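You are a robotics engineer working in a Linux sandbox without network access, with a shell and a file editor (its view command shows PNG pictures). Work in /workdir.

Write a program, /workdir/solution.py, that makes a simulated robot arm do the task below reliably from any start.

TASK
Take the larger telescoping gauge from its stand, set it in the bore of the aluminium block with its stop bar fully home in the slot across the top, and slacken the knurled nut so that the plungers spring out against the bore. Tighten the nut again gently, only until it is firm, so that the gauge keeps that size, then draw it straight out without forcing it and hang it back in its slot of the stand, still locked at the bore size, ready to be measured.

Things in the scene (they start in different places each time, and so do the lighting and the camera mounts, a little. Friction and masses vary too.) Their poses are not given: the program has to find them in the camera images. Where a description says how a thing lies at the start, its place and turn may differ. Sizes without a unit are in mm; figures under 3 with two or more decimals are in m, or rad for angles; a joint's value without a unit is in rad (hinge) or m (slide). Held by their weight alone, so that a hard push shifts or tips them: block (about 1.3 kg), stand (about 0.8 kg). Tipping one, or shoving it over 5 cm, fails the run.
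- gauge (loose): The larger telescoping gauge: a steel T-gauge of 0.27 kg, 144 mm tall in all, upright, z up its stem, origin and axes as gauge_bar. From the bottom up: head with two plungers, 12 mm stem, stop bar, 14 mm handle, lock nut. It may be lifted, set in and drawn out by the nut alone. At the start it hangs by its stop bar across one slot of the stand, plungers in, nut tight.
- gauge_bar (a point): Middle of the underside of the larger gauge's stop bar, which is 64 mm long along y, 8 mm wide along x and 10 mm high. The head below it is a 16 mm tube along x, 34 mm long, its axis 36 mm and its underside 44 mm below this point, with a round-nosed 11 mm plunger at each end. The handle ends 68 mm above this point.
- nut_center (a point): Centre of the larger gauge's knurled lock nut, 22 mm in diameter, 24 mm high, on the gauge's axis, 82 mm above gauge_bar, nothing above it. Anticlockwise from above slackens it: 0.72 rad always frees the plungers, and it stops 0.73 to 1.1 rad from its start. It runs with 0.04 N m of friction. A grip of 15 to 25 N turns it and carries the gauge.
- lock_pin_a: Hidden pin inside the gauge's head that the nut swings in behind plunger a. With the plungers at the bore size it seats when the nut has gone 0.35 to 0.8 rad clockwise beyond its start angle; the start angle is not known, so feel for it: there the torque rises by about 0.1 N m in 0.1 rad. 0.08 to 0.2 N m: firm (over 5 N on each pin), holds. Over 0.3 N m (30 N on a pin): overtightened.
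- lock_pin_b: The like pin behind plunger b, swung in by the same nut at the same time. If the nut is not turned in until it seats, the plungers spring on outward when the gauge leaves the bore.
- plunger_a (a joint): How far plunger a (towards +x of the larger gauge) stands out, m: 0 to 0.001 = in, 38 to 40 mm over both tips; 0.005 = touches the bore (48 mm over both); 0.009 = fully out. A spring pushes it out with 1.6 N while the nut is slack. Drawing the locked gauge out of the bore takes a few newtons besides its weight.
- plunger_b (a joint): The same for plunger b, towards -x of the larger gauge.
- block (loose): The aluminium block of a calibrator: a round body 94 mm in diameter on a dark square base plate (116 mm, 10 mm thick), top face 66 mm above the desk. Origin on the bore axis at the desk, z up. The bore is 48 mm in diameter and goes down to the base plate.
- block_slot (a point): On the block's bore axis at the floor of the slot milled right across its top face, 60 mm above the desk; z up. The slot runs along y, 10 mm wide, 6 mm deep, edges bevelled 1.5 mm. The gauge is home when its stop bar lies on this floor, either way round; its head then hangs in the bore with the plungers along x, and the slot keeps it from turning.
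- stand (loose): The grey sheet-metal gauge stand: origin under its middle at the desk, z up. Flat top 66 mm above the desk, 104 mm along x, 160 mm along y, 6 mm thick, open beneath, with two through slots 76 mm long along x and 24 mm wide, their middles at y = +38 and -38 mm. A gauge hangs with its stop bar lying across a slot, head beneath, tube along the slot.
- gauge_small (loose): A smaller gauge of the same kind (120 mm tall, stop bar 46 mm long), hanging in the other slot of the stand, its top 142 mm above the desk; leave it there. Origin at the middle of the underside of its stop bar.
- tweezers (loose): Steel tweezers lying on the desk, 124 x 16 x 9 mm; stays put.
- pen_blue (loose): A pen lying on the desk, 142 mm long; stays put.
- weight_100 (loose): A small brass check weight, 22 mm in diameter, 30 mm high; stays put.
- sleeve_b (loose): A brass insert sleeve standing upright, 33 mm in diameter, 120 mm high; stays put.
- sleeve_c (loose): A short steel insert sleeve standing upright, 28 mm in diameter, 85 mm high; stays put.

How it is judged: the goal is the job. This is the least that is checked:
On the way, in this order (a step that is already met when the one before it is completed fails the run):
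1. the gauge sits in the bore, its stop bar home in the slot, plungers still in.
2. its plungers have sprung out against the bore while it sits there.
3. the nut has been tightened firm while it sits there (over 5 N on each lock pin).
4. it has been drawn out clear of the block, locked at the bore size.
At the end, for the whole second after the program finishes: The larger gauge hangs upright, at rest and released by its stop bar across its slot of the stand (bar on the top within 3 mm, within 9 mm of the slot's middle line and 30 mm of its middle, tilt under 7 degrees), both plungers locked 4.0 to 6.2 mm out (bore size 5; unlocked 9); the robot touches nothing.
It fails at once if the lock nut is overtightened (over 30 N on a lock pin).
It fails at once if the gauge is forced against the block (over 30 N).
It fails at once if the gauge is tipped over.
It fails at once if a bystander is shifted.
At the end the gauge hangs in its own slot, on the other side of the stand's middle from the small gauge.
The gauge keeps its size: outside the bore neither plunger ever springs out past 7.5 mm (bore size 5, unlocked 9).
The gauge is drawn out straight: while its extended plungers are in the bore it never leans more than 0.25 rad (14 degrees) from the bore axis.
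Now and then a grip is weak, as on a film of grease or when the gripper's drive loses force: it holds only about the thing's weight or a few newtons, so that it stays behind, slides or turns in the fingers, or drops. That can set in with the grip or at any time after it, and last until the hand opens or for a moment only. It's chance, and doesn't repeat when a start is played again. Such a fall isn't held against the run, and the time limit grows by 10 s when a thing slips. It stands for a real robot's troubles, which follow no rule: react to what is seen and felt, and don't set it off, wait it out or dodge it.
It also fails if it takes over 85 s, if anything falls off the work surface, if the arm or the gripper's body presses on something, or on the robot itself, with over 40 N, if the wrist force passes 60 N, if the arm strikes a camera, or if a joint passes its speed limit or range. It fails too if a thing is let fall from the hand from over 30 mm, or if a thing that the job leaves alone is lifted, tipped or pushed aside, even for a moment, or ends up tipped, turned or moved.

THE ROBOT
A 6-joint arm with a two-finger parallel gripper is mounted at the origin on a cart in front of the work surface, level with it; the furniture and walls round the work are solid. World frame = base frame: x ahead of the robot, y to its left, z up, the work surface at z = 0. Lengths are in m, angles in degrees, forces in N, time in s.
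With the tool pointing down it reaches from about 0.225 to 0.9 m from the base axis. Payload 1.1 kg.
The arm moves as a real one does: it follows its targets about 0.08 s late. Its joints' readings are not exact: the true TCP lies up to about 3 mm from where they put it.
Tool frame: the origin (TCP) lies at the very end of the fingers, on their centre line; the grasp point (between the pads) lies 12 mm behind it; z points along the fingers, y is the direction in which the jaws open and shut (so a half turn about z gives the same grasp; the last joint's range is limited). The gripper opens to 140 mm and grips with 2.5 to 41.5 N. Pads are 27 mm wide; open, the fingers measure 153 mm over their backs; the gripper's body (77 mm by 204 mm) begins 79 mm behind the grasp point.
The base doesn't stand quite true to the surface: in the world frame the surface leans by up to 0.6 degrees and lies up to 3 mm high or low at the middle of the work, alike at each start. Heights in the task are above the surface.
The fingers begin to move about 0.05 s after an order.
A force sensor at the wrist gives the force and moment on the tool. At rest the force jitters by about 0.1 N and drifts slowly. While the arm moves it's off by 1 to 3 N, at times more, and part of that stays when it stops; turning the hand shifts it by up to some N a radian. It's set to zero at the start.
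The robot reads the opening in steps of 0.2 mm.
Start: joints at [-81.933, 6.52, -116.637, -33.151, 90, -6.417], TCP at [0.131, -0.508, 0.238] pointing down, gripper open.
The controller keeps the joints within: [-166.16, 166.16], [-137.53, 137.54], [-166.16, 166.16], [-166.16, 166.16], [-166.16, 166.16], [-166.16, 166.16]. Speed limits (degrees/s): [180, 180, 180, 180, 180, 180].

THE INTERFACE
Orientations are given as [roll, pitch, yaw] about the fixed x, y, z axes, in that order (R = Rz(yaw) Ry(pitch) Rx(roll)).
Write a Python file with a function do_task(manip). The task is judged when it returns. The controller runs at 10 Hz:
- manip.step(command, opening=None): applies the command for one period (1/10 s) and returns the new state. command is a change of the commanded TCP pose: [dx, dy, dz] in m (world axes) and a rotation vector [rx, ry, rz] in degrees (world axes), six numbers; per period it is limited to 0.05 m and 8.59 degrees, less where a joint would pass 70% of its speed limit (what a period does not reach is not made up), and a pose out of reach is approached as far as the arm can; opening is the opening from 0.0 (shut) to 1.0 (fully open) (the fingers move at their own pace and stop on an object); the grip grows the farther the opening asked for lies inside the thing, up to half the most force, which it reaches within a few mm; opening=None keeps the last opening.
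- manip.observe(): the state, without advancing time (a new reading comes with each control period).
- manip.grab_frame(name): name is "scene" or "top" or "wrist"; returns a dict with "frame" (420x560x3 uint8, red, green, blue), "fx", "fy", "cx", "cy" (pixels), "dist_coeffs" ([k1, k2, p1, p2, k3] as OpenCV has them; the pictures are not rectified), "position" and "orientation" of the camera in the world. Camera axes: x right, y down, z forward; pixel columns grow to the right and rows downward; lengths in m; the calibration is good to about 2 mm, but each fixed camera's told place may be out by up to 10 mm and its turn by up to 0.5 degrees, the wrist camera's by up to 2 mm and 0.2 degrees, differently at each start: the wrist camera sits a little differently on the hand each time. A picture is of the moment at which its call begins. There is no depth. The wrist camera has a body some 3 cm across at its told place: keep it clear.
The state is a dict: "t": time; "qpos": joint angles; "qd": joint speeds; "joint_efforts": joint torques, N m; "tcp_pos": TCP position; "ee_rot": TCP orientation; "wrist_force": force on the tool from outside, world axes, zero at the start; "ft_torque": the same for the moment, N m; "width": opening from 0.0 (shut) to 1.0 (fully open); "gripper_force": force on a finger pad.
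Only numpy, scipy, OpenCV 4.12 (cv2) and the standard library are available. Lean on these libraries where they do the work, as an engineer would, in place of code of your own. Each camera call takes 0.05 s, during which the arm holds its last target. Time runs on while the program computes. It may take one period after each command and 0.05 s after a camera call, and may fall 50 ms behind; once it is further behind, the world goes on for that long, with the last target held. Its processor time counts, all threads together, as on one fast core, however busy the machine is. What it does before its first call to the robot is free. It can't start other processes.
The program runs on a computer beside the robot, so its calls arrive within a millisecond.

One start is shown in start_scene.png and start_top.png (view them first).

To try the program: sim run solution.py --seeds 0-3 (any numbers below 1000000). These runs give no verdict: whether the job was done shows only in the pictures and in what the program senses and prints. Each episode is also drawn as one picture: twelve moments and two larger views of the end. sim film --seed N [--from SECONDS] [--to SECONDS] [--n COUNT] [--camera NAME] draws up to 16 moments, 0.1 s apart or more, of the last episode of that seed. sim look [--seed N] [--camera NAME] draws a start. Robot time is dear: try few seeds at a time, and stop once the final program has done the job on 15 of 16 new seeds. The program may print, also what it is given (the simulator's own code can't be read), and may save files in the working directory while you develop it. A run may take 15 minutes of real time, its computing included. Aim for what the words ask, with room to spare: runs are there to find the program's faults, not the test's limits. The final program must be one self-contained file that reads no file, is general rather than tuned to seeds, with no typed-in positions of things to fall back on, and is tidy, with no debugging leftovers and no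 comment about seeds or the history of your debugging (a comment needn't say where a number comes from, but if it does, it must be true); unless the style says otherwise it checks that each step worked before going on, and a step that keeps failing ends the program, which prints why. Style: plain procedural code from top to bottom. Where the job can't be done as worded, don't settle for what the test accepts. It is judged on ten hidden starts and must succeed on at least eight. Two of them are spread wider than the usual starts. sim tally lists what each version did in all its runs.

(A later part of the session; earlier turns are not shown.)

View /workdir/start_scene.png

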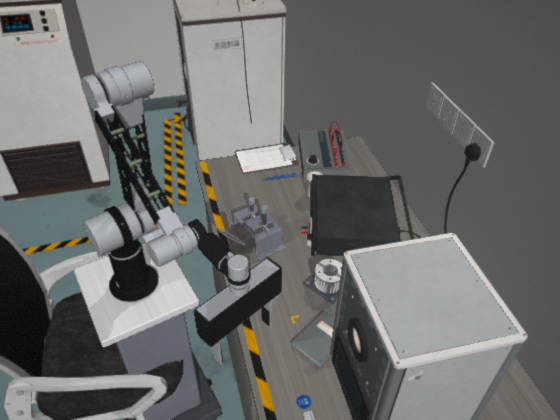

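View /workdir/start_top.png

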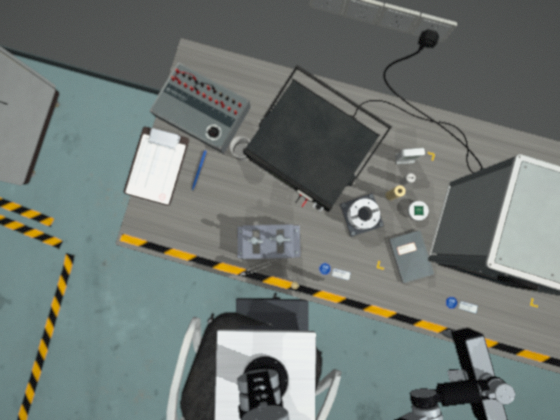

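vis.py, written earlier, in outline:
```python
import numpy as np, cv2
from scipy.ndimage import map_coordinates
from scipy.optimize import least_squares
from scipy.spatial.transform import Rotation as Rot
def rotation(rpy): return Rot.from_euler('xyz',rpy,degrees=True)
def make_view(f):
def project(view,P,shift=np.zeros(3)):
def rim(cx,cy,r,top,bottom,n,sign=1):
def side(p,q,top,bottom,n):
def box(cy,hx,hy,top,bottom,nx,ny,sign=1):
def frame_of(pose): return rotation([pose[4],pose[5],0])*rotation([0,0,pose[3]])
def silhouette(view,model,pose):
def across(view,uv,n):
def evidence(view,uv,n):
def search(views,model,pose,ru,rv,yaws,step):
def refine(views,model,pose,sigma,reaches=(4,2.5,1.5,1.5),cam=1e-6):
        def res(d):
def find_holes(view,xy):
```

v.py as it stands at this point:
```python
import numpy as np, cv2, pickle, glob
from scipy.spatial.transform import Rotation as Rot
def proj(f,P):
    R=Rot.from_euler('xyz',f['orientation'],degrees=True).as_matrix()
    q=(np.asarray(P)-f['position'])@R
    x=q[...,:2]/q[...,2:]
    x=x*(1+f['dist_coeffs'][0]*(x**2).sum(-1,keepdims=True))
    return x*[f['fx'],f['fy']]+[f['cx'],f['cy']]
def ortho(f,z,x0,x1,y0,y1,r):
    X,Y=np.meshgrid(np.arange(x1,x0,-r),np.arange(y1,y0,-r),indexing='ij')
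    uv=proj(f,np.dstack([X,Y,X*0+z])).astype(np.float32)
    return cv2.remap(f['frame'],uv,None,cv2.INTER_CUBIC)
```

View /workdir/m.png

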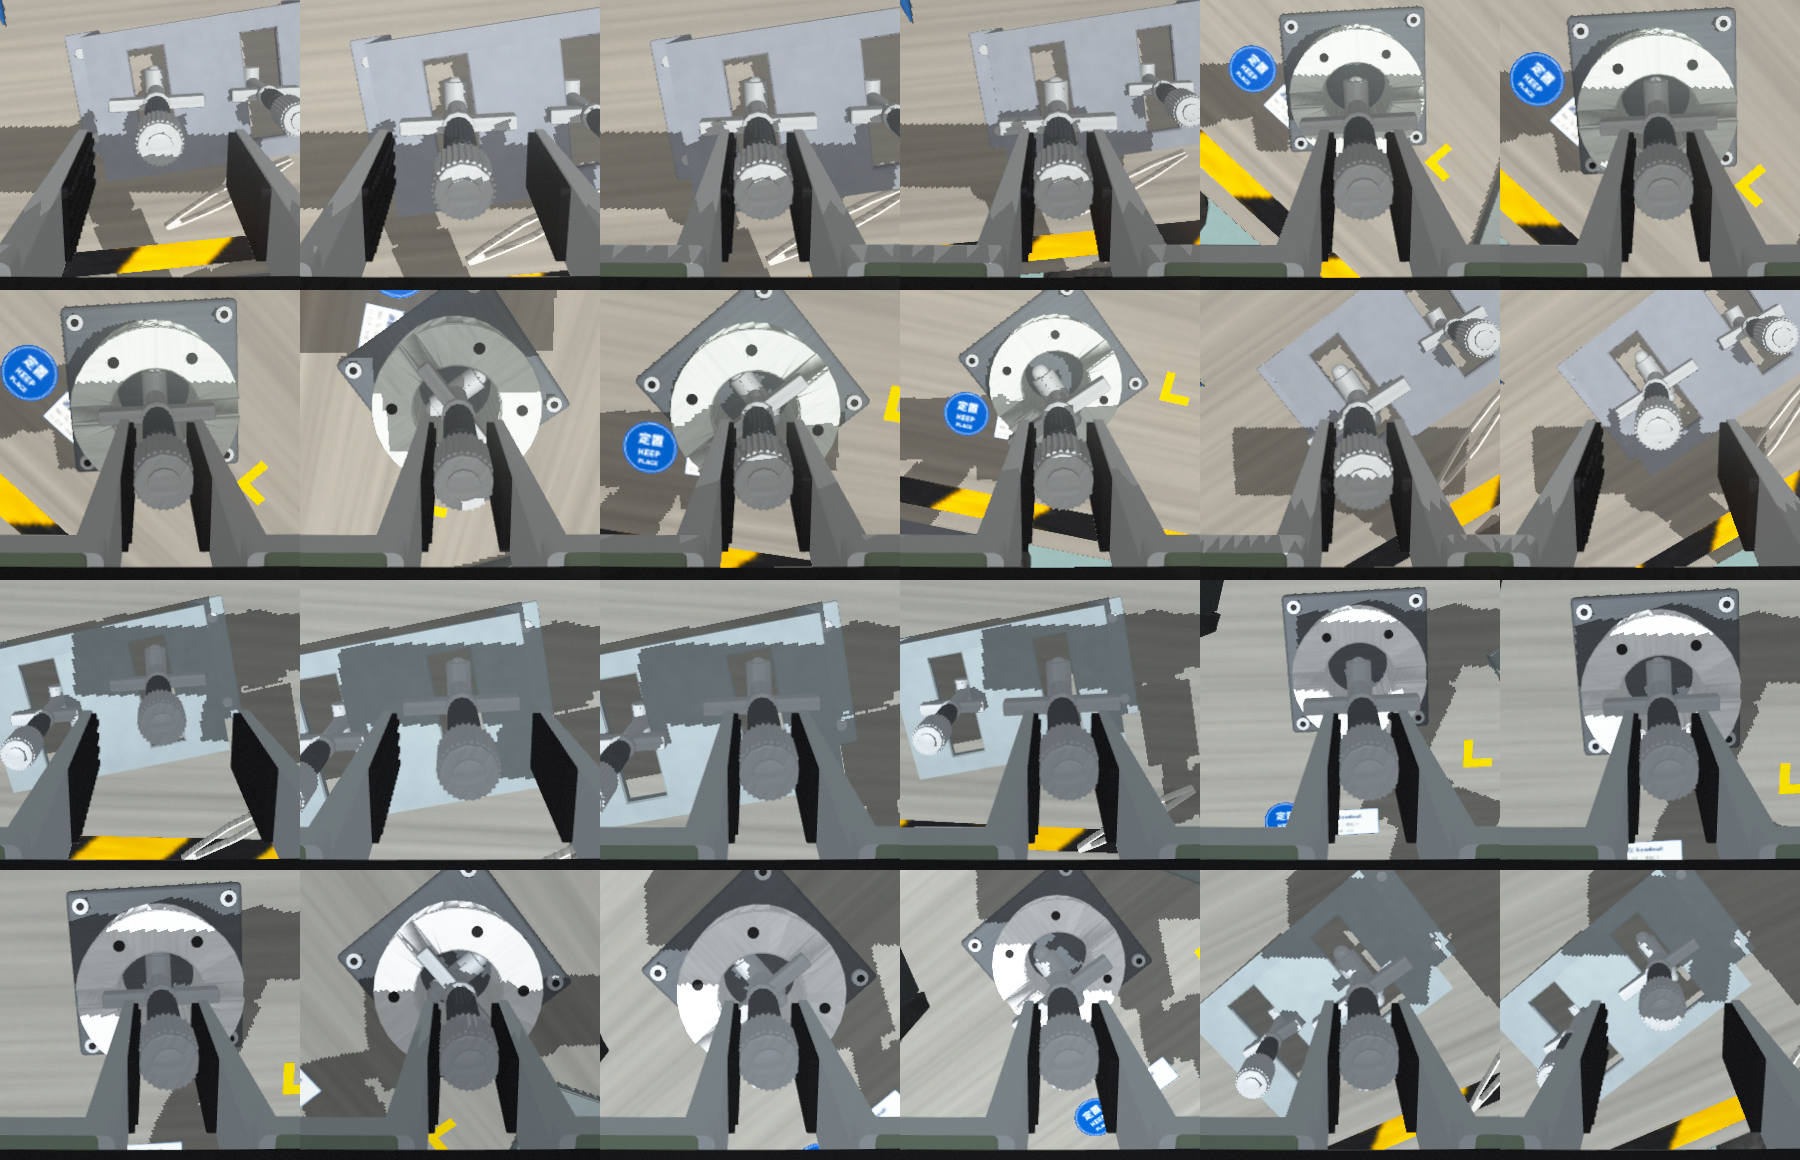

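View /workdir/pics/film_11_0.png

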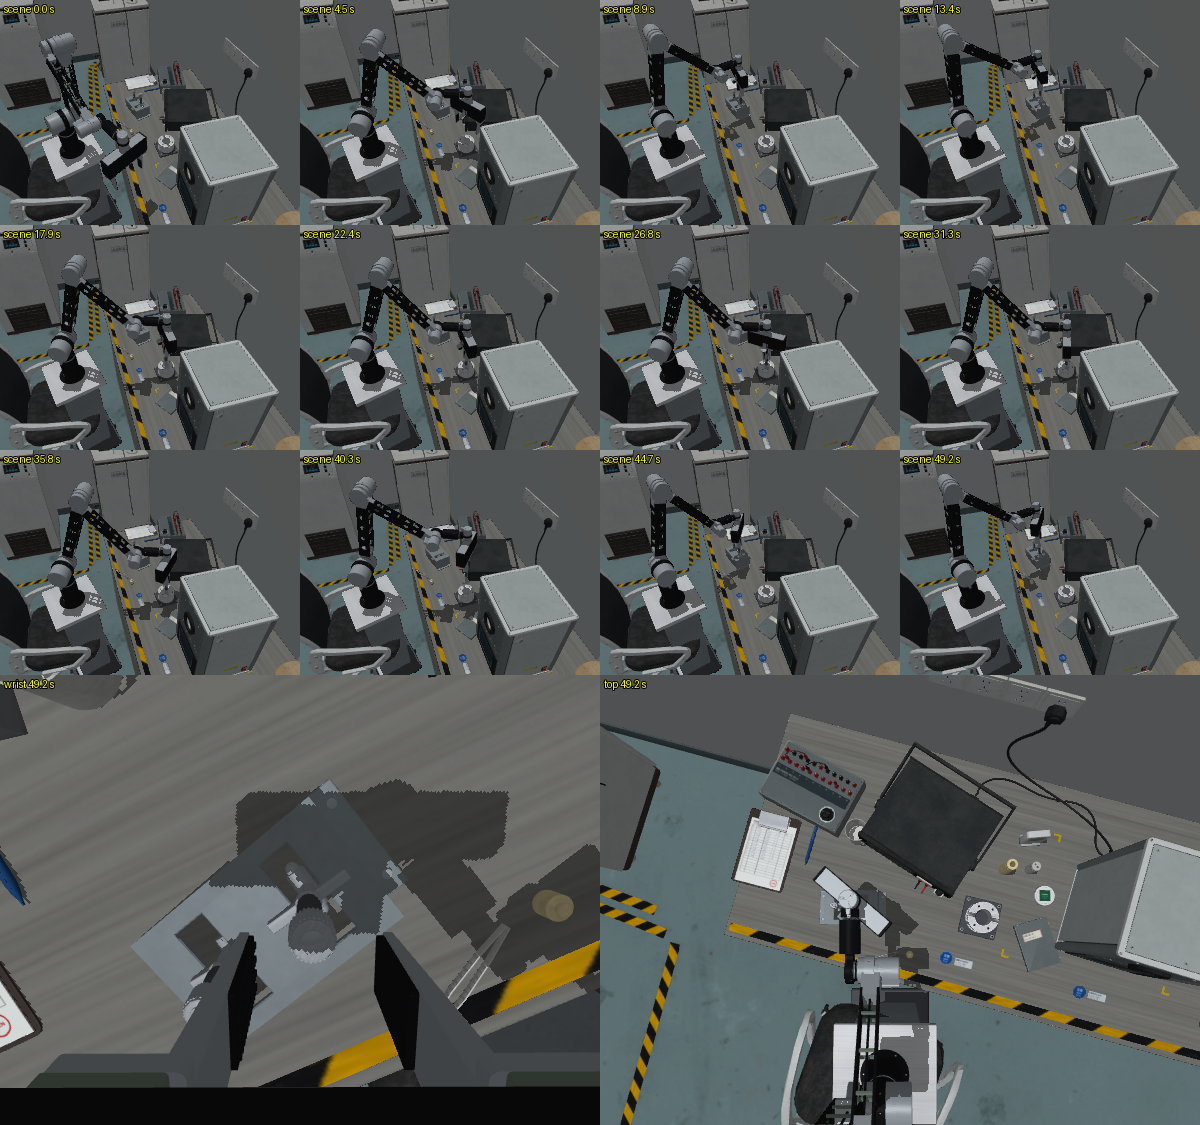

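```bash
cd /workdir; cat > t3.py <<'E'
from vis import *
import pickle,glob
np.set_printoptions(precision=2,suppress=True,linewidth=170)
o=[]
for p in sorted(glob.glob('d/p3*')):
    d=pickle.load(open(p,'rb'))
    o.append(np.hstack([cv2.resize(d['V'][i][1]['frame'][150:270,220:340],None,fx=3.5,fy=3.5,interpolation=cv2.INTER_CUBIC) for i in (6,12,13,14)]))
d=pickle.load(open(sorted(glob.glob('d/p0*'))[1],'rb'))
o.append(np.hstack([cv2.resize(d[n]['frame'][y:y+140,x:x+280],None,fx=3,fy=3,interpolation=cv2.INTER_CUBIC) for n,x,y in (('top',190,100),('scene',200,150))]))
cv2.imwrite('m.png',np.vstack(o)[...,::-1])
E
python3 t3.py
```

View /workdir/m.png

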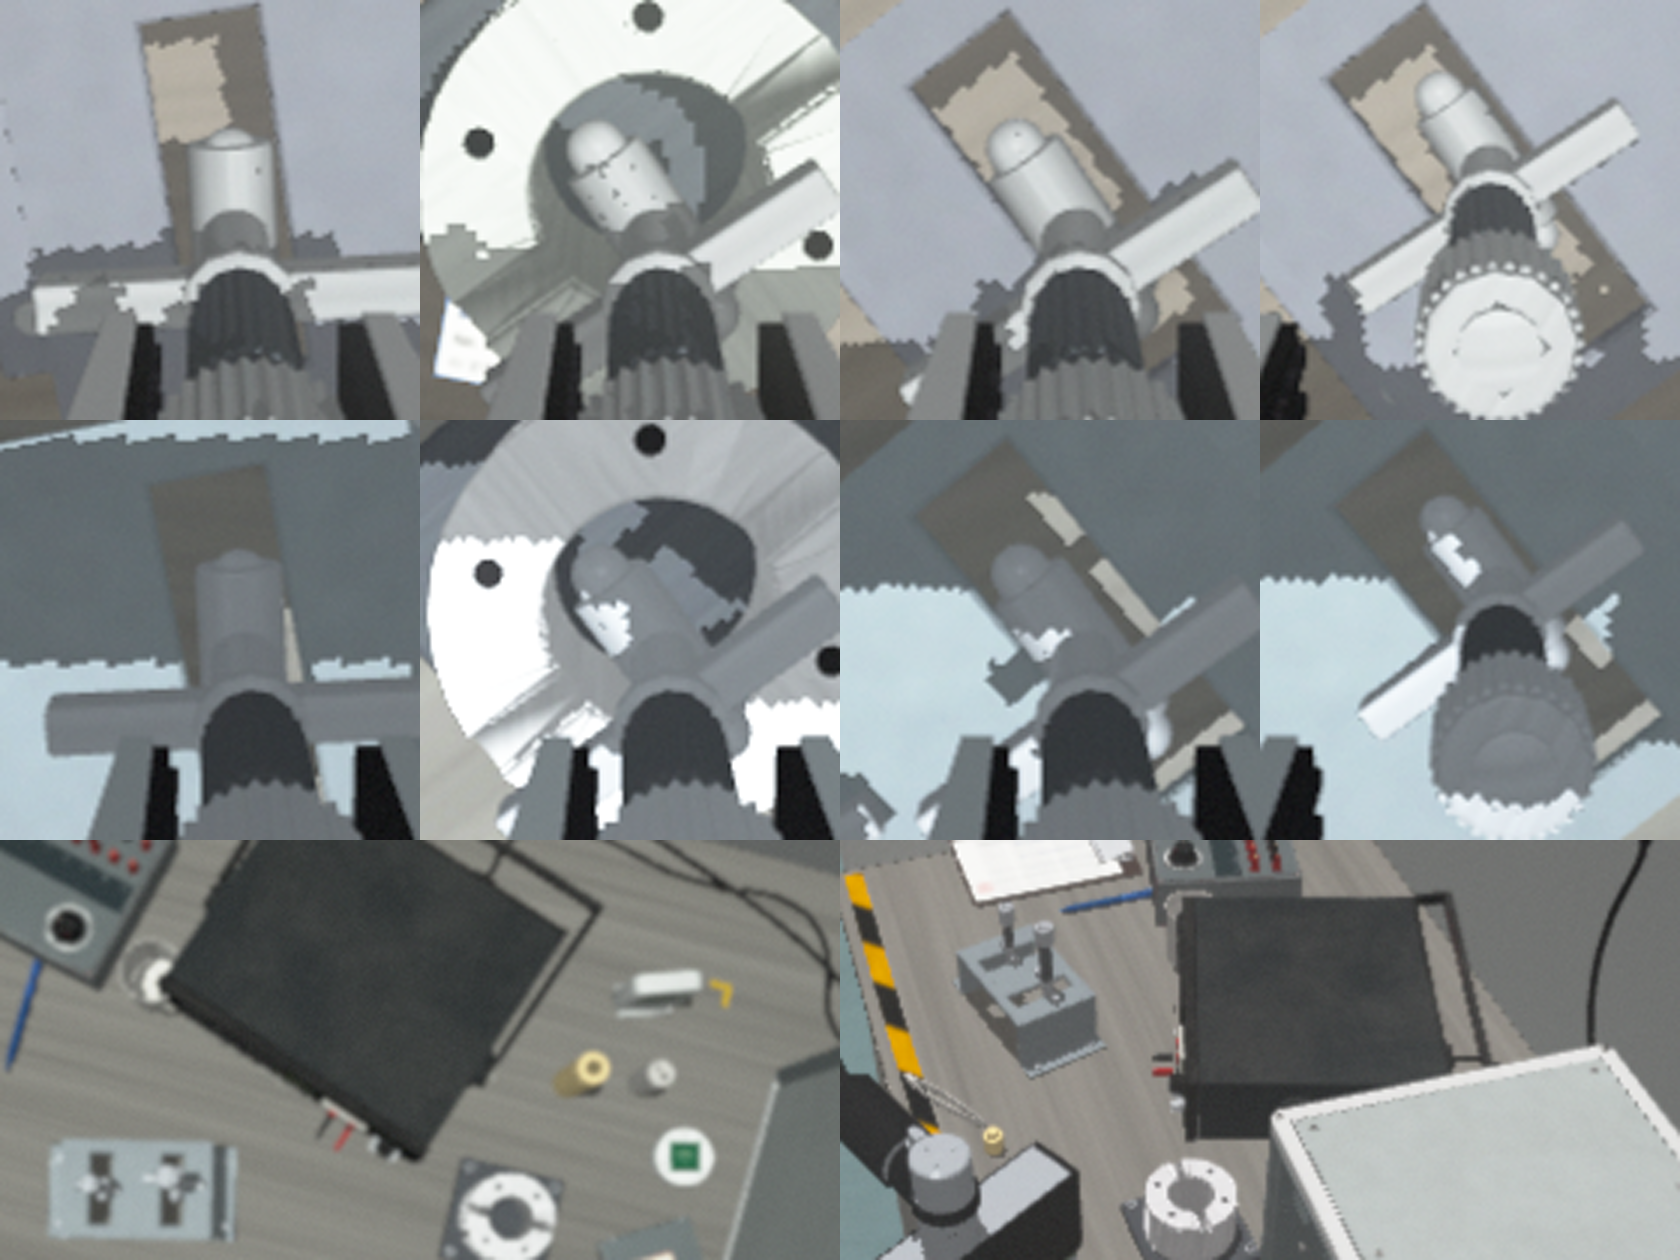

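```bash
cd /workdir; python3 -c "
from v import *
from scipy.optimize import least_squares
d=pickle.load(open(sorted(glob.glob('d/p0*'))[1],'rb'))
for a,b in (((418,1155),(1172,1078)),((163,985),(1182,900))):
    r=least_squares(lambda P:np.r_[proj(d['top'],P)-[190+a[0]/3,100+(a[1]-840)/3],proj(d['scene'],P)-[200+(b[0]-840)/3,150+(b[1]-840)/3]],[.5,-.2,.1]);print(r.x,r.fun)
"
cat > solution.py <<'E'
"""Set the larger telescoping gauge to the bore of the block and hang it back in its stand.

The top camera finds block and stand roughly; the wrist camera fits their edges and the
gauge's. Seating the gauge and turning its nut are done by feel.

A pose is [x, y, z, yaw, lean about x, lean about y] in m and degrees. A seat is the pose of
gauge_bar when the gauge rests in the stand or in the block. Outlines are in mm.
"""
from types import SimpleNamespace

import cv2
import numpy as np
from scipy.optimize import least_squares
from scipy.spatial.transform import Rotation

MM = 1e-3
UP = np.array([0.0, 0.0, 1.0])
TRIES = 4

TOP_HEIGHT = 66 * MM        # top faces of block and stand
SLOT_DEPTH = 6 * MM
NUT_HEIGHT = 82 * MM        # nut centre above gauge_bar
GRASP_HEIGHT = 60 * MM      # TCP above gauge_bar: the whole nut lies well up between the pads
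HEAD_CLEAR = 62 * MM        # gauge_bar above its seat with the head clear of block or stand
TRAVEL_HEIGHT = 0.27        # TCP height at which the carried gauge clears the small one
HOLES = np.array([[x, y, 0] for x in (29.1, -29.1) for y in (21.2, -21.2)])  # in the block's top

FULL_OPENING = 140 * MM
OPEN, SHUT = 0.36, 0.10
GOOD_GRIP = 15.0            # N on a pad
SLID = 3.5 * MM             # a gauge lower than this in the fingers has slipped
TOUCH = 2.5                 # N, change of force that means contact
MAX_PULL = 15.0             # N
STOP_TORQUE = 0.085         # N m, nut against its slack stop
FIRM_TORQUE = 0.135         # N m, middle of the firm range
WRIST_LIMIT = 160.0

arm = SimpleNamespace()


class Stop(Exception):
    """A step that keeps failing."""


# ---------------------------------------------------------------- geometry

def turn_by(yaw):
    return Rotation.from_euler("z", yaw, degrees=True)


def axes(pose):
    return Rotation.from_euler("zxy", pose[3:6], degrees=True)


def shifted(pose, offset, yaw=0.0):
    """The pose moved by an offset along its own level axes, and turned."""
    return pose + np.r_[turn_by(pose[3]).apply(offset), yaw, 0, 0]


def half_turn_nearest(yaw, to):
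    return to + (yaw - to + 90) % 180 - 90


def azimuth(point):
    return np.degrees(np.arctan2(point[1], point[0]))


def grid(us, vs, ws):
    """All combinations of offsets given in mm, as rows in m."""
    return np.stack(np.meshgrid(us, vs, ws), -1).reshape(-1, 3) * MM


def span(reach, step):
    return np.arange(-reach, reach + step / 2, step)


# An outline samples upright walls; a row is x, y, top z, bottom z, outward normal x, y.

def round_outline(x, y, radius, top, bottom, count):
    angle = np.linspace(0, 2 * np.pi, count, endpoint=False)
    normal = np.c_[np.cos(angle), np.sin(angle)]
    return np.c_[[x, y] + radius * normal, np.tile([top, bottom], (count, 1)), normal]


def box_outline(y, half_x, half_y, top, bottom, count_x, count_y, outward=1):
    along_x = half_x * ((2 * np.arange(count_x) + 1) / max(count_x, 1) - 1)
    along_y = half_y * ((2 * np.arange(count_y) + 1) / count_y - 1)
    rows = [[u, y + s * half_y, top, bottom, 0, s * outward] for s in (1, -1) for u in along_x]
    rows += [[s * half_x, y + v, top, bottom, s * outward, 0] for s in (1, -1) for v in along_y]
    return np.array(rows)


BLOCK = np.vstack([round_outline(x, y, 2.8, 0, 0, 16) for x, y, _ in HOLES])
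STAND = np.vstack([box_outline(0, 52, 80, 0, -6, 0, 40)]
                  + [box_outline(y, 38, 12, 0, -6, 20, 8, -1) for y in (38, -38)])
NUT = round_outline(0, 0, 11.2, 92.5, 71.5, 48)
BAR = box_outline(0, 4, 32, 10, 0, 5, 40)
GAUGE = np.vstack([NUT, BAR[np.abs(BAR[:, 1]) > 13]])


# ---------------------------------------------------------------- pictures

def picture(name):
    view = dict(arm.manip.grab_frame(name))
    view["R"] = Rotation.from_euler("xyz", view["orientation"], degrees=True).as_matrix()
    return view


def wrist_view():
    """A wrist picture with the corrected camera place and the tensor of its edges.

    Hue counts for more than brightness because shadows leave it unchanged.
    """
    state = arm.manip.observe()
    view = picture("wrist")
    view["tcp"], view["yaw"] = state["tcp_pos"], state["ee_rot"][2]
    view["gap"] = state["width"] * FULL_OPENING
    view["position"] = view["position"] + turn_by(view["yaw"]).apply(arm.camera_shift)
    log = np.log(view["frame"].astype(np.float32) + 6)
    light = log.mean(2, keepdims=True)
    channels = cv2.GaussianBlur(np.dstack([light, 7 * (log - light)]), (0, 0), 0.9)
    gx = cv2.Sobel(channels, -1, 1, 0, scale=1 / 8)
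    gy = cv2.Sobel(channels, -1, 0, 1, scale=1 / 8)
    view["edges"] = np.dstack([np.einsum("ijk,ijk->ij", a, b) for a, b in ((gx, gx), (gx, gy), (gy, gy))])
    return view


def project(view, points):
    seen = (points - view["position"]) @ view["R"]
    xy = seen[..., :2] / seen[..., 2:]
    xy = xy * (1 + view["dist_coeffs"][0] * (xy ** 2).sum(-1, keepdims=True))
    return xy * [view["fx"], view["fy"]] + [view["cx"], view["cy"]]


def sample(image, pixels):
    return cv2.remap(image, pixels.astype(np.float32), None, cv2.INTER_LINEAR)


def plan_view(view, xs, ys):
    """The picture resampled on a level grid at the height of the top faces."""
    x, y = np.meshgrid(xs, ys, indexing="ij")
    points = np.dstack([x, y, np.full_like(x, TOP_HEIGHT)])
    return sample(view["frame"], project(view, points)).astype(np.float32)


def sight_line_at(points, eye, height):
    """Where the lines from the points to the eye cross a level plane."""
    return points + (eye - points) * ((height - points[:, 2]) / (eye[2] - points[:, 2]))[:, None]


def silhouette(view, outline, pose):
    """Visible silhouette points in the thing's own frame, and their normals in the picture."""
    rot = axes(pose).as_matrix()
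    eye = (view["position"] - pose[:3]) @ rot / MM
    faces_eye = ((eye[:2] - outline[:, :2]) * outline[:, 4:]).sum(1) > 0
    points = np.c_[outline[:, :2], np.where(faces_eye, outline[:, 3], outline[:, 2])]
    world = points * MM @ rot.T + pose[:3]
    hidden = np.zeros(len(points), bool)
    if outline is GAUGE:
        for height in (70, 82, 94):
            hidden |= np.linalg.norm(sight_line_at(points, eye, height)[:, :2], axis=1) < 12.5
        at_tips = turn_by(-view["yaw"]).apply(sight_line_at(world, view["position"], view["tcp"][2]) - view["tcp"])
        hidden |= (at_tips[:, 0] < 14.5 * MM) & (np.abs(at_tips[:, 1]) > view["gap"] / 2 - 2 * MM)
        hidden[:len(NUT)] = False
    tangents = np.c_[-outline[:, 5], outline[:, 4], np.zeros(len(points))] * MM @ rot.T
    along = project(view, world + tangents) - project(view, world)
    normals = np.c_[along[:, 1], -along[:, 0]] / np.linalg.norm(along, axis=1)[:, None]
    return points[~hidden] * MM, normals[~hidden]


def edge_energy(view, pixels, normals):
    """Squared gradient along the normals, and in all directions."""
    xx, xy, yy = np.moveaxis(sample(view["edges"], pixels), -1, 0)
    nx, ny = normals[..., 0], normals[..., 1]
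    return xx * nx * nx + 2 * xy * nx * ny + yy * ny * ny, xx + yy


def edge_score(view, pixels, normals):
    """Near 1 where the picture has edges running as expected, near 0 elsewhere."""
    across, total = edge_energy(view, pixels, normals)
    return ((2 * across - total) / (total + 0.04 ** 2)).mean(-1)


def score_offsets(view, outline, pose, offsets, yaw=0.0):
    turned = shifted(pose, [0, 0, 0], yaw)
    points, normals = silhouette(view, outline, turned)
    world = axes(turned).apply(points) + pose[:3] + turn_by(pose[3]).apply(offsets)[:, None]
    return edge_score(view, project(view, world), normals)


def search(view, outline, pose, offsets, yaws):
    """The best score and pose among the given offsets and turns of a pose."""
    scores = np.array([score_offsets(view, outline, pose, offsets, yaw) for yaw in yaws])
    i, j = np.unravel_index(scores.argmax(), scores.shape)
    return scores[i, j], shifted(pose, offsets[j], yaws[i])


def refine(view, outline, guess, doubt, reaches):
    """Fit a pose to the edges within a shrinking reach (pixels); also the share that fits."""
    doubt = np.array(doubt) * [MM, MM, MM, 1, 1, 1]
    pose = guess
    for reach in reaches:
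        points, normals = silhouette(view, outline, pose)
        pixels = project(view, axes(pose).apply(points) + pose[:3])
        steps = span(reach, 0.25)
        across, total = edge_energy(view, pixels[:, None] + steps[:, None] * normals[:, None], normals[:, None])
        peak = across.argmax(1)
        strength = across.max(1)
        found = ((peak > 0) & (peak < len(steps) - 1) & (strength > 0.015 ** 2)
                 & (strength > 0.7 * total[np.arange(len(peak)), peak]))
        weight = np.maximum(across - 0.7 * strength[:, None], 1e-12) * (np.abs(steps - steps[peak][:, None]) < 1.1)
        edges = pixels + (weight @ steps / weight.sum(1))[:, None] * normals

        def residuals(change):
            trial = guess + change * doubt
            miss = ((project(view, axes(trial).apply(points) + trial[:3]) - edges) * normals).sum(1)[found]
            return np.r_[np.sign(miss) * np.sqrt(np.log1p((miss / 0.6) ** 2)), change]

        fit = least_squares(residuals, (pose - guess) / doubt, method="lm", max_nfev=80, xtol=1e-3, ftol=1e-3)
        pose = guess + fit.x * doubt
    return pose, np.sum(np.abs(fit.fun[:-6]) < 1) / len(points)


def correlate(image, template, mask):
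    """Normalised correlation within a mask, damped where the image is flat."""
    weights = mask.astype(np.float32)
    template = ((template - template[mask].mean()) * mask).astype(np.float32)
    total = cv2.matchTemplate(image, weights, cv2.TM_CCORR)
    spread = cv2.matchTemplate(image * image, weights, cv2.TM_CCORR) - total ** 2 / mask.sum()
    match = cv2.matchTemplate(image, template / np.linalg.norm(template), cv2.TM_CCORR)
    return match / np.sqrt(np.maximum(spread, 0) + 4 * mask.sum())


def survey():
    """Rough poses of block (a bright ring) and stand (a bluish plate with two slots)."""
    cell, half = 4 * MM, 26
    xs, ys = np.arange(0.12, 0.85, cell), np.arange(-0.6, 0.55, cell)
    plan = plan_view(picture("top"), xs, ys)
    grey = plan.mean(2)
    blue = np.clip(100 * (plan[..., 2] - plan[..., 0]) / (grey + 20), -12, 8)
    grey -= grey.mean()
    x, y = np.mgrid[-half:half + 1, -half:half + 1] * cell / MM
    radius = np.hypot(x, y)
    block_scores = correlate(grey, (radius > 24) & (radius < 47), radius < 58)
    yaws = np.arange(-90, 90, 10)
    stand_scores = []
    for yaw in np.radians(yaws):
        u, v = np.abs(x * np.cos(yaw) + y * np.sin(yaw)), np.abs(y * np.cos(yaw) - x * np.sin(yaw))
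        solid = (u > 38) | (np.abs(v - 38) > 12)
        stand_scores.append(correlate(grey, solid, (u > 12) & (u < 48) & (v < 74))
                            + correlate(blue, solid & (u < 52), (u < 68) & (v < 80)))
    stand_scores = np.array(stand_scores)
    if block_scores.max() < 0.6 or stand_scores.max() < 0.7:
        raise Stop("the top camera does not show both the block and the stand")
    i, j = np.unravel_index(block_scores.argmax(), block_scores.shape)
    block = np.array([xs[i + half], ys[j + half], TOP_HEIGHT, 0, 0, 0])
    k, i, j = np.unravel_index(stand_scores.argmax(), stand_scores.shape)
    return block, np.array([xs[i + half], ys[j + half], TOP_HEIGHT, yaws[k], 0, 0])


def see_block(view, rough):
    """The pose of the block's top face from its four dark holes, or None."""
    cell, half, margin = 0.6 * MM, 125, 65
    offsets = np.arange(-half, half + 1) * cell
    light = np.log(plan_view(view, rough[0] + offsets, rough[1] + offsets).mean(2) + 10)
    ring = cv2.circle(np.zeros((19, 19), np.uint8), (9, 9), 9, 1)
    spots = cv2.erode(cv2.blur(light, (3, 3)), ring) - cv2.blur(light, (5, 5))
    spots = np.minimum(cv2.dilate(spots, np.ones((2, 2))), 1.2)
    yaws, size = np.arange(-90, 90, 2), len(offsets) - 2 * margin
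    corners = [margin + np.round(turn_by(yaw).apply(HOLES)[:, :2] * MM / cell).astype(int) for yaw in yaws]
    scores = np.array([sum(spots[i:i + size, j:j + size] for i, j in four) for four in corners])
    k, i, j = np.unravel_index(scores.argmax(), scores.shape)
    guess = np.array([rough[0] + offsets[margin + i], rough[1] + offsets[margin + j], TOP_HEIGHT, yaws[k], 0, 0])
    pose, share = refine(view, BLOCK, guess, [5, 5, 5, 3, 0.01, 0.01], (3, 2, 1.5))
    return pose if share > 0.7 else None


def see_gauge(view, near, offsets, yaws, doubt_z):
    """The gauge's pose among the offsets and turns from a pose, or None. The nut is sought first."""
    likely = offsets[np.argsort(score_offsets(view, NUT, near, offsets))[-40:]]
    _, pose = search(view, GAUGE, near, likely, yaws)
    _, pose = search(view, GAUGE, pose, grid(span(1, 0.5), span(1, 0.5), [0]), span(3, 1))
    pose, share = refine(view, GAUGE, pose, [3, 3, doubt_z, 3, 0.7, 0.7], (2, 1.5))
    return pose if share > 0.4 else None


def plunger_extension(view, gauge):
    """How far the plunger on the camera's side stands out, in mm."""
    side = np.sign(axes(gauge).inv().apply(view["position"] - gauge[:3])[0])
    nose = round_outline(13.5 * side, 0, 5.5, -36, -36, 36)
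    extensions = np.arange(0, 10, 0.25)
    scores = score_offsets(view, nose[nose[:, 4] * side > 0.3], gauge, grid(side * extensions, [0], [0]))
    return extensions[scores.argmax()]


# ---------------------------------------------------------------- motion

def step(change=(0, 0, 0), turn=0.0):
    """One control period; arm.pos and arm.yaw follow what is asked of the hand."""
    arm.pos = arm.pos + change
    arm.yaw += turn
    return send(change, turn)


def send(change, turn):
    arm.state = arm.manip.step(np.r_[change, 0, 0, turn], arm.opening)
    return arm.state


def rest(periods):
    return [step() for _ in range(periods)]


def force_z(states):
    return np.mean([state["wrist_force"][2] for state in states])


def torque_z(states):
    return np.mean([state["ft_torque"][2] for state in states])


def move(pos, yaw, speed=0.3):
    """A smooth straight move with the given top speed."""
    path, turn = pos - arm.pos, yaw - arm.yaw
    periods = int(np.ceil(max(4, 15 * np.linalg.norm(path) / speed, 15 * abs(turn) / 75)))
    share = np.linspace(0, 1, periods + 1)
    for part in np.diff(share ** 2 * (3 - 2 * share)):
        step(path * part, turn * part)


def settle():
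    """Come to rest, and make up for what the controller has left out of a move."""
    state = rest(2)[-1]
    miss, miss_yaw = arm.pos - state["tcp_pos"], (arm.yaw - state["ee_rot"][2] + 180) % 360 - 180
    if np.linalg.norm(miss) > 3 * MM or abs(miss_yaw) > 0.5:
        for _ in range(3):
            send(miss / 3, miss_yaw / 3)
        rest(2)
    step()


def step_plumb(rise):
    """A step up or down that steers back onto the vertical through arm.pos."""
    miss = arm.pos - arm.state["tcp_pos"]
    arm.pos = arm.pos + rise * UP
    return send(np.r_[np.clip(0.25 * miss[:2], -0.3 * MM, 0.3 * MM), rise], 0)


def travel(pos, yaw, height):
    """Go up to a safe height, across, and down."""
    if arm.pos[2] < height - 5 * MM:
        move(np.r_[arm.pos[:2], height], arm.yaw)
    move(np.r_[pos[:2], max(height, pos[2])], yaw)
    if pos[2] < height:
        move(pos, yaw, 0.2)
    settle()


def nut_in_hand():
    return 19 * MM < arm.state["width"] * FULL_OPENING < 25 * MM


def grip_is_good():
    return nut_in_hand() and arm.state["gripper_force"] > GOOD_GRIP


def close_hand():
    arm.opening = SHUT
    rest(5)


def open_hand():
    arm.opening = OPEN
    rest(4)


def lower_to_contact(expected):
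    """Lower the held gauge, slowly near the expected TCP height. Returns the height of contact."""
    free = force_z(rest(2))
    while nut_in_hand() and arm.state["tcp_pos"][2] > expected - 5 * MM:
        left = arm.pos[2] - expected
        pace = np.clip((left - 7 * MM) / 2, 0.7 * MM, 3 * MM)
        push = step_plumb(-pace)["wrist_force"][2] - free
        if push > TOUCH + pace / MM:
            height = arm.state["tcp_pos"][2]
            step((pace - 0.7 * MM) * UP)
            if force_z(rest(2)) - free > TOUCH / 2:
                return height
    return None


# ---------------------------------------------------------------- finding the things

def locate_block(rough):
    """The gauge's seat in the block. Two views, the hand turned, also calibrate the camera."""
    over = rough[:3] + 0.11 * UP
    for attempt in range(TRIES):
        poses, rows = [], []
        for turn in (-40, 50):
            travel(over, azimuth(over) + turn + 15 * attempt, arm.pos[2])
            view = wrist_view()
            poses.append(see_block(view, rough))
            rows.append(np.c_[np.eye(2), -turn_by(view["yaw"]).as_matrix()[:2, :2]])
        if all(pose is not None for pose in poses):
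            first, second = poses
            x, y, *shift = np.linalg.solve(np.vstack(rows), np.r_[first[:2], second[:2]])
            other_yaw = half_turn_nearest(second[3], first[3])
            if np.hypot(*shift) < 6 * MM and abs(other_yaw - first[3]) < 2:
                arm.camera_shift = np.r_[shift, 0]
                return np.array([x, y, (first[2] + second[2]) / 2 - SLOT_DEPTH, (first[3] + other_yaw) / 2, 0, 0])
    raise Stop("the wrist camera cannot make out the block")


def locate_stand(rough):
    """The seat in the middle of the larger gauge's slot, and where that gauge hangs."""
    for turn in (0, 25, -25, 50):
        travel(rough[:3] + 0.155 * UP, half_turn_nearest(rough[3], azimuth(rough)) + turn, 0.22)
        view = wrist_view()
        _, stand = search(view, STAND, rough, grid(span(28, 2), span(28, 2), [0]), span(10, 2))
        stand, share = refine(view, STAND, stand, [5, 5, 5, 3, 0.01, 0.01], (4, 2.5, 1.5))
        seats = [shifted(stand, [0, y * MM, 0]) for y in (38, -38)]
        found = [search(view, GAUGE, seat, grid(span(24, 1), span(6, 1), [0]), span(12, 3)) for seat in seats]
        scores = [score for score, _ in found]
        if share > 0.5 and max(scores) > min(scores) + 0.08:
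            return seats[np.argmax(scores)], found[np.argmax(scores)][1]
    raise Stop("the wrist camera cannot make out the stand with the larger gauge")


def look_for_gauge(near, wide):
    """From above with the hand open, find the resting gauge close to a pose or widely round it."""
    yaw = half_turn_nearest(near[3], azimuth(near))
    if wide:
        height, offsets, yaws = 0.135, grid(span(22, 1), span(8, 1), np.arange(0, 25, 3)), span(88, 4)
    else:
        height, offsets, yaws = 0.112, grid(span(4, 0.5), span(4, 0.5), [0]), span(8, 2)
    over = near[:3] + height * UP
    travel(over, yaw, over[2] if np.linalg.norm((over - arm.pos)[:2]) < 60 * MM else 0.22)
    return see_gauge(wrist_view(), near, offsets, yaws, 2.0 if wide else 0.5)


def see_held_gauge():
    """The held gauge's pose and the view, allowing for its having slid or turned; None if lost."""
    view = wrist_view()
    near = np.r_[view["tcp"] - GRASP_HEIGHT * UP, view["yaw"] + arm.twist, 0, 0]
    if nut_in_hand():
        for slides, yaws in ((np.arange(-4, 4), span(6, 2)), (np.arange(-32, 8), span(88, 4))):
            gauge = see_gauge(view, near, grid(span(2, 0.5), span(2, 0.5), slides), yaws, 2.0)
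            if gauge is not None:
                return gauge, view
    return None, view


def slide_in_hand(gauge, view):
    return view["tcp"][2] - GRASP_HEIGHT - gauge[2]


# ---------------------------------------------------------------- handling the gauge

def grasp(gauge):
    """Come down round the nut and grip it, jaws along the stop bar."""
    goal = gauge[:3] + axes(gauge).apply(NUT_HEIGHT * UP) + (GRASP_HEIGHT - NUT_HEIGHT) * UP
    move(np.r_[goal[:2], arm.pos[2]], half_turn_nearest(gauge[3], arm.yaw), 0.1)
    free = force_z(rest(1))
    while arm.pos[2] > goal[2] + 0.1 * MM:
        left = arm.pos[2] - goal[2]
        if step_plumb(-min(left, np.clip(left / 2, 1.5 * MM, 6 * MM)))["wrist_force"][2] - free > 10:
            return False
    step_plumb(0)
    close_hand()
    arm.twist = 0.0
    return grip_is_good()


def let_go():
    """Open the hand and lift it clear of the nut."""
    open_hand()
    move(arm.pos + 50 * MM * UP, arm.yaw, 0.15)


def grasp_again(*seats):
    """Let go, find the gauge at one of the seats and grip it afresh. Returns that seat."""
    for _ in range(TRIES):
        let_go()
        for seat in seats:
            gauge = look_for_gauge(seat, wide=True)
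            if gauge is not None:
                break
        else:
            raise Stop("the gauge is neither in the stand nor in the block")
        if grasp(gauge):
            return seat
    raise Stop("no firm grip on the nut")


def raise_by(height, free):
    """Draw the gauge straight up. False as soon as the grip weakens or the gauge sticks."""
    goal, pace = arm.pos[2] + height, 0.0
    while arm.pos[2] < goal - 0.1 * MM:
        left = goal - arm.pos[2]
        pace = min(pace + 0.6 * MM, 5 * MM, max(left / 2, 1.5 * MM), left)
        if free - step_plumb(pace)["wrist_force"][2] > MAX_PULL or not grip_is_good():
            return False
    return True


def lift_out(seat):
    """Lift the gauge clear of its seat. If it does not come with the hand, leave it there."""
    resting, free = arm.state["tcp_pos"][2], min(force_z([arm.state]), 0.0)
    if raise_by(20 * MM, free):
        step()
        gauge, view = see_held_gauge()
        if gauge is not None and slide_in_hand(gauge, view) < SLID:
            if raise_by(seat[2] + HEAD_CLEAR - gauge[2], free):
                return True
    print("the gauge did not come with the hand: putting it back")
    lower_to_contact(resting)
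    return False


def carry_to(seat):
    yaw = half_turn_nearest(seat[3] - arm.twist, azimuth(seat))
    travel(seat[:3] + (HEAD_CLEAR + GRASP_HEIGHT) * UP, yaw, TRAVEL_HEIGHT)


def set_down(seat):
    """Line the held gauge up over a seat and lower it. True if it is felt to land fully home."""
    for _ in range(TRIES):
        gauge, view = see_held_gauge()
        if gauge is None:
            lower_to_contact(seat[2] + GRASP_HEIGHT)
            return False
        arm.twist = (gauge[3] - view["yaw"] + 90) % 180 - 90
        turn = half_turn_nearest(seat[3], gauge[3]) - gauge[3]
        goal = seat[:3] - turn_by(turn).apply(gauge[:3] - view["tcp"])
        move(np.r_[goal[:2], arm.pos[2]], arm.yaw + turn, 0.05)
        arm.free_torque = torque_z(rest(3))
        height = lower_to_contact(goal[2])
        if height is None or not grip_is_good():
            return False
        if abs(height - goal[2]) < 3 * MM:
            return slide_in_hand(gauge, view) < 2 * SLID
        print("the gauge landed %.1f mm off its seat's height" % ((height - goal[2]) / MM))
        move(arm.pos + 12 * MM * UP, arm.yaw, 0.05)
        settle()
    raise Stop("the gauge will not go home in its seat")


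def transfer(source, target):
    """Take the gripped gauge from one seat to another, regripping whenever it slips."""
    place = source
    for _ in range(TRIES + 1):
        if place is target:
            raise_by(12 * MM, 0.0)
            settle()
        elif lift_out(source):
            carry_to(target)
            place = target
        if place is target and set_down(target):
            return
        place = grasp_again(place, source if place is target else target)
    raise Stop("the gauge keeps slipping in the fingers")


# ---------------------------------------------------------------- the nut

def nut_torque(states, direction):
    """Torque put on the nut in a direction: +1 anticlockwise, -1 clockwise."""
    return direction * (arm.free_torque - torque_z(states))


def turn_nut(direction, torque, free_run, longest):
    """Turn fast through the free run (degrees), then by feel until the torque holds at rest."""
    turned = 0.0
    while turned < longest and grip_is_good() and direction * arm.state["qpos"][5] > -WRIST_LIMIT:
        felt = nut_torque([arm.state], direction)
        pace = np.clip((torque + 0.02 - felt) / 0.09, 0.2, 1.2)
        if felt < 0.08 and turned < free_run:
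            pace = max(pace, min(3.5, free_run - turned))
        turned += pace
        if nut_torque([step(turn=direction * pace)], direction) > torque - 0.015:
            held = nut_torque(rest(4)[1:], direction)
            if held > torque:
                print("nut turned %+.0f degrees to %.3f N m" % (direction * turned, held))
                return True
    return False


def regrip_nut(seat):
    """Open, turn the hand back in line with the stop bar and grip the nut again."""
    print("the nut turned in the fingers: gripping it again")
    open_hand()
    move(arm.pos, half_turn_nearest(seat[3], azimuth(seat)))
    close_hand()


def slacken(seat):
    """Turn the nut back to its stop, where the plungers are always free."""
    for attempt in range(TRIES):
        if turn_nut(1, STOP_TORQUE, 0 if attempt else 38, 74):
            return
        regrip_nut(seat)
    raise Stop("the nut does not reach its slack stop")


def tighten(seat):
    """Turn the nut in until it is firm, then ease the torque off without backing it out."""
    for attempt in range(TRIES):
        if turn_nut(-1, FIRM_TORQUE, 0 if attempt else 55, 124):
            break
        regrip_nut(seat)
    else:
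        raise Stop("the nut does not seat")
    for _ in range(20):
        felt = nut_torque([step()], -1)
        if felt < 0.025:
            break
        step(turn=np.clip(12 * felt, 0.3, 1.0))
    arm.twist = (seat[3] - arm.yaw + 90) % 180 - 90


# ---------------------------------------------------------------- the job

def check_hanging(seat):
    """Look at the released gauge: does it hang upright across the middle of its slot?"""
    gauge = look_for_gauge(seat, wide=False)
    if gauge is None:
        return False
    along, across, _ = turn_by(-seat[3]).apply(gauge[:3] - seat[:3]) / MM
    print("the gauge hangs %.1f mm along and %.1f mm across its slot; plunger seen %.1f mm out"
          % (along, across, plunger_extension(wrist_view(), gauge)))
    return abs(across) < 5 and np.abs(gauge[4:]).max() < 4


def do_job():
    rough_block, rough_stand = survey()
    move(np.r_[0.7 * rough_block[:2], 0.24], arm.yaw, 0.4)
    bore = locate_block(rough_block)
    slot, gauge = locate_stand(rough_stand)

    arm.opening = OPEN
    gauge = look_for_gauge(gauge, wide=False)
    if gauge is None or not grasp(gauge):
        grasp_again(slot)
    transfer(slot, bore)

    slacken(bore)
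    tighten(bore)

    transfer(bore, slot)
    for _ in range(TRIES):
        let_go()
        if check_hanging(slot):
            return
        grasp_again(slot)
        transfer(slot, slot)
    raise Stop("the gauge does not hang properly in its slot")


def do_task(manip):
    arm.manip, arm.state = manip, manip.observe()
    arm.pos, arm.yaw = np.array(arm.state["tcp_pos"]), arm.state["ee_rot"][2]
    arm.opening, arm.camera_shift = 1.0, np.zeros(3)
    try:
        do_job()
        print("done")
    except Stop as reason:
        print("stopped:", reason)
E
cat > dev_tail.py <<'E'


# ---- development wrapper
import pickle, os, functools
np.set_printoptions(precision=2, suppress=True, linewidth=170)
_LOG=[]; _FR=[]; _EV=[]
class _M:
    def __init__(s,m): s.m=m
    def observe(s): return s.m.observe()
    def step(s,c,o=None):
        o=_inject(s.m.observe(),o)
        r=s.m.step(c,o); _LOG.append(dict(r,cp=arm.pos.copy(),cy=arm.yaw,op=o)); return r
    def grab_frame(s,n):
        st=s.m.observe(); f=s.m.grab_frame(n); _FR.append((n,dict(f),st,arm.camera_shift.copy())); return f
def _inject(st,o): return o
_K=np.array([1e3,1e3,1e3,1,1,1])
def _wrap(name,show=None):
    f=globals()[name]
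    def g(*a,**k):
        _EV.append((name,len(_LOG))); r=f(*a,**k)
        if show: print('  [%.1f] %s %s'%(arm.manip.observe()['t'],name,show(r,a)))
        return r
    globals()[name]=g
_share=[0]
_ref=refine
def refine(*a):
    r=_ref(*a); _share[0]=round(r[1],2); return r
_wrap('locate_block',lambda r,a:(r*_K,arm.camera_shift*1e3))
_wrap('locate_stand',lambda r,a:(r[0]*_K,_share[0]))
_wrap('look_for_gauge',lambda r,a:(None if r is None else r*_K,_share[0]))
_wrap('see_held_gauge',lambda r,a:(None if r[0] is None else (r[0]-np.r_[r[1]['tcp']-GRASP_HEIGHT*UP,r[1]['yaw']+arm.twist,0,0])*_K,_share[0]))
_wrap('lower_to_contact',lambda r,a:(None if r is None else round((r-a[0])*1e3,1),arm.state['wrist_force']))
for n in 'grasp lift_out carry_to set_down slacken tighten let_go regrip_nut grasp_again'.split(): _wrap(n)
_do=do_task
def do_task(m):
    try: _do(_M(m))
    finally:
        gf=[(round(s['t'],1),round(s['gripper_force'],1)) for a,s in zip(_LOG,_LOG[3:]) if a['op']==SHUT==s['op'] and s['gripper_force']<18]
        if gf: print('  weak',gf[:3],len(gf))
        key=int(abs(_FR[0][1]['position'][0])*1e6)%100000
        print('  key',key); pickle.dump(dict(log=_LOG,fr=_FR,ev=_EV),open('/workdir/d/r_%d.pkl'%key,'wb'))
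E
cat > dev.sh <<'E'
cat solution.py dev_tail.py $2 > dev.py; sim run dev.py --seeds $1 | grep -v 'drawn, pic' | sed 's/np.float64//g; s/array//g; s/(forces smoothed.*limit)//'
E
sh dev.sh 2-5
```

```text
[ 0.53846683 -0.18661366  0.11832374] [-1.31055152  2.45489131  2.86504927 -0.41744747]
[0.72008737 0.0727274  0.1166439 ] [-0.42956057  0.79735009  1.05668987 -0.17177728]
seed 2: ran (49.67 s, 0.42 s of it while the program computed)
  peaks : {'wrist_N': 10.32, 'joint_speed': 0.42}
  printed:
      [5.7] locate_block (([ 450.13, -222.64,   59.27,   -9.73,    0.  ,    0.  ]), ([2.47, 0.5 , 0.  ]))
      [9.1] locate_stand (([430.34, 227.9 ,  69.98, -24.03,  -0.  ,   0.  ]), (0.77))
      [9.9] look_for_gauge (([429.3 , 229.02,  69.71, -31.54,   0.29,   0.39]), (0.87))
      [13.2] see_held_gauge (([-1.22,  0.94, -2.77,  0.11,  0.38,  0.38]), (0.76))
      [18.5] see_held_gauge (([-1.62,  0.29, -2.66,  0.11,  0.21,  0.63]), (0.67))
      [23.0] lower_to_contact ((-0.4), ([-0.71, -0.12,  4.5 ]))
    nut turned +51 degrees to 0.142 N m
    nut turned -92 degrees to 0.136 N m
      [33.1] see_held_gauge (([-1.02,  0.96, -2.84, -2.26,  0.21,  0.37]), (0.57))
      [39.5] see_held_gauge (([ 0.63, -0.92, -2.72, -1.71, -0.15, -0.22]), (0.71))
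      [44.2] lower_to_contact ((-2.2), ([-0.91, -0.27,  2.97]))
      [48.3] look_for_gauge (([431.05, 228.21,  69.82, -24.99,   0.29,   0.41]), (0.82))
    the gauge hangs 0.5 mm along and 0.6 mm across its slot; plunger seen 5.2 mm out
    done
      key 33525
seed 3: ran (46.57 s, 0.32 s of it while the program computed)
  peaks : {'wrist_N': 10.0, 'joint_speed': 0.42}
  printed:
      [5.4] locate_block (([ 408.4 , -256.95,   60.09,   15.66,    0.  ,    0.  ]), ([ 1.09, -0.14,  0.  ]))
      [8.7] locate_stand (([521.34, 158.69,  70.25, -20.3 ,   0.  ,   0.  ]), (0.83))
      [9.5] look_for_gauge (([520.03, 159.59,  69.93, -25.93,   0.66,   0.43]), (0.83))
      [12.8] see_held_gauge (([-1.1 ,  0.56, -2.36,  0.02,  0.53,  0.41]), (0.82))
      [18.0] see_held_gauge (([-1.51, -0.32, -2.7 , -0.35,  0.16,  0.75]), (0.77))
      [22.5] lower_to_contact ((-0.6), ([-0.82,  0.33,  4.22]))
    nut turned +51 degrees to 0.135 N m
    nut turned -92 degrees to 0.137 N m
      [33.1] see_held_gauge (([-1.76,  0.31, -3.42, -2.89,  0.27,  0.59]), (0.78))
      [38.3] see_held_gauge (([-0.69,  0.71, -3.07, -3.42,  0.2 ,  0.03]), (0.75))
      [43.1] lower_to_contact ((-2.6), ([-1.16, -0.27,  4.86]))
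      [45.2] look_for_gauge (([522.61, 158.7 ,  70.  , -20.15,   0.56,   0.47]), (0.79))
    the gauge hangs 1.2 mm along and 0.5 mm across its slot; plunger seen 5.5 mm out
    done
      key 48301
seed 4: ran (61.78 s, 0.33 s of it while the program computed)
  peaks : {'wrist_N': 8.19, 'joint_speed': 0.39}
  printed:
      [5.6] locate_block (([ 493.63, -219.72,   57.72,  -10.  ,    0.  ,    0.  ]), ([ 0.74, -0.01,  0.  ]))
      [8.4] locate_stand (([464.09, 176.58,  68.89, -19.73,  -0.  ,   0.  ]), (0.79))
      [9.2] look_for_gauge (([472.94, 173.43,  68.49, -25.87,   0.47,   0.41]), (0.87))
      [12.5] see_held_gauge (([-1.11,  0.73, -2.34,  0.26,  0.63,  0.32]), (0.73))
      [17.5] see_held_gauge (([-1.72,  0.31, -2.78,  0.28,  0.39,  0.78]), (0.74))
      [21.9] lower_to_contact ((0.1), ([-0.25, -0.73,  3.55]))
    nut turned +45 degrees to 0.177 N m
    nut turned -92 degrees to 0.144 N m
      [32.3] see_held_gauge (([-1.1 ,  1.63, -3.58, -2.57,  0.7 ,  0.31]), (0.73))
    the gauge did not come with the hand: putting it back
      [34.6] lower_to_contact ((0.2), ([-1.89,  1.71,  4.8 ]))
      [37.4] look_for_gauge (([ 494.13, -218.1 ,   57.32,  -11.33,    0.59,    0.56]), (0.72))
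      [41.1] see_held_gauge (([-1.46,  0.37, -1.02, -0.16,  0.27,  0.8 ]), (0.76))
      [46.0] see_held_gauge (([-1.31,  0.74, -1.48, -0.45,  0.58,  0.57]), (0.7))
      [51.0] lower_to_contact ((-3.5), ([-0.27, -1.12,  5.29]))
    the gauge landed -3.5 mm off its seat's height
      [51.7] see_held_gauge (([-1.48,  0.8 , -1.48,  0.04,  0.57,  0.61]), (0.74))
      [54.6] lower_to_contact ((-3.5), ([-0.4 , -1.07,  5.47]))
    the gauge landed -3.5 mm off its seat's height
      [55.4] see_held_gauge (([-1.23,  0.71, -0.57, -0.02,  0.67,  0.74]), (0.75))
      [58.3] lower_to_contact ((-2.6), ([-0.4 , -1.22,  5.04]))
      [60.4] look_for_gauge (([465.02, 176.21,  68.4 , -19.89,   0.48,   0.88]), (0.88))
    the gauge hangs 1.0 mm along and -0.0 mm across its slot; plunger seen 5.2 mm out
    done
      key 46703
seed 5: ran (52.93 s, 0.38 s of it while the program computed)
  peaks : {'wrist_N': 10.76, 'joint_speed': 0.43}
  printed:
      [5.4] locate_block (([ 468.99, -255.07,   58.27,    0.27,    0.  ,    0.  ]), ([-0.44,  0.56,  0.  ]))
      [7.8] locate_stand (([506.89, -17.83,  67.81, -24.35,   0.  ,   0.  ]), (0.76))
      [8.6] look_for_gauge (([506.5 , -15.48,  67.31, -31.29,   0.47,   0.44]), (0.88))
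      [11.9] see_held_gauge (([-1.34,  0.99, -3.06,  0.03,  0.34,  0.23]), (0.78))
      [16.2] see_held_gauge (([-2.21,  0.19, -3.75, -0.13,  0.22,  0.53]), (0.72))
      [20.8] lower_to_contact ((-1.5), ([-0.59, -0.88,  3.93]))
    nut turned +55 degrees to 0.148 N m
    nut turned -93 degrees to 0.139 N m
      [32.3] see_held_gauge (([-1.96,  1.  , -3.78, -3.08,  0.25,  0.62]), (0.68))
    the gauge did not come with the hand: putting it back
      [34.0] lower_to_contact ((4.8), ([-1.21, -1.44,  4.  ]))
      [36.5] look_for_gauge (([ 469.19, -254.61,   57.48,   -0.51,    0.38,    0.15]), (0.71))
      [40.3] see_held_gauge (([-0.66,  0.33, -0.99, -0.02,  0.28,  0.2 ]), (0.76))
      [44.5] see_held_gauge (([-0.34,  0.57, -0.76, -0.37,  0.35, -0.02]), (0.74))
      [49.4] lower_to_contact ((-2.7), ([-1.2 , -1.52,  5.35]))
      [51.6] look_for_gauge (([507.96, -18.15,  67.4 , -24.37,   0.41,   0.42]), (0.84))
    the gauge hangs 1.1 mm along and 0.2 mm across its slot; plunger seen 5.0 mm out
    done
      key 22422
4 run
```

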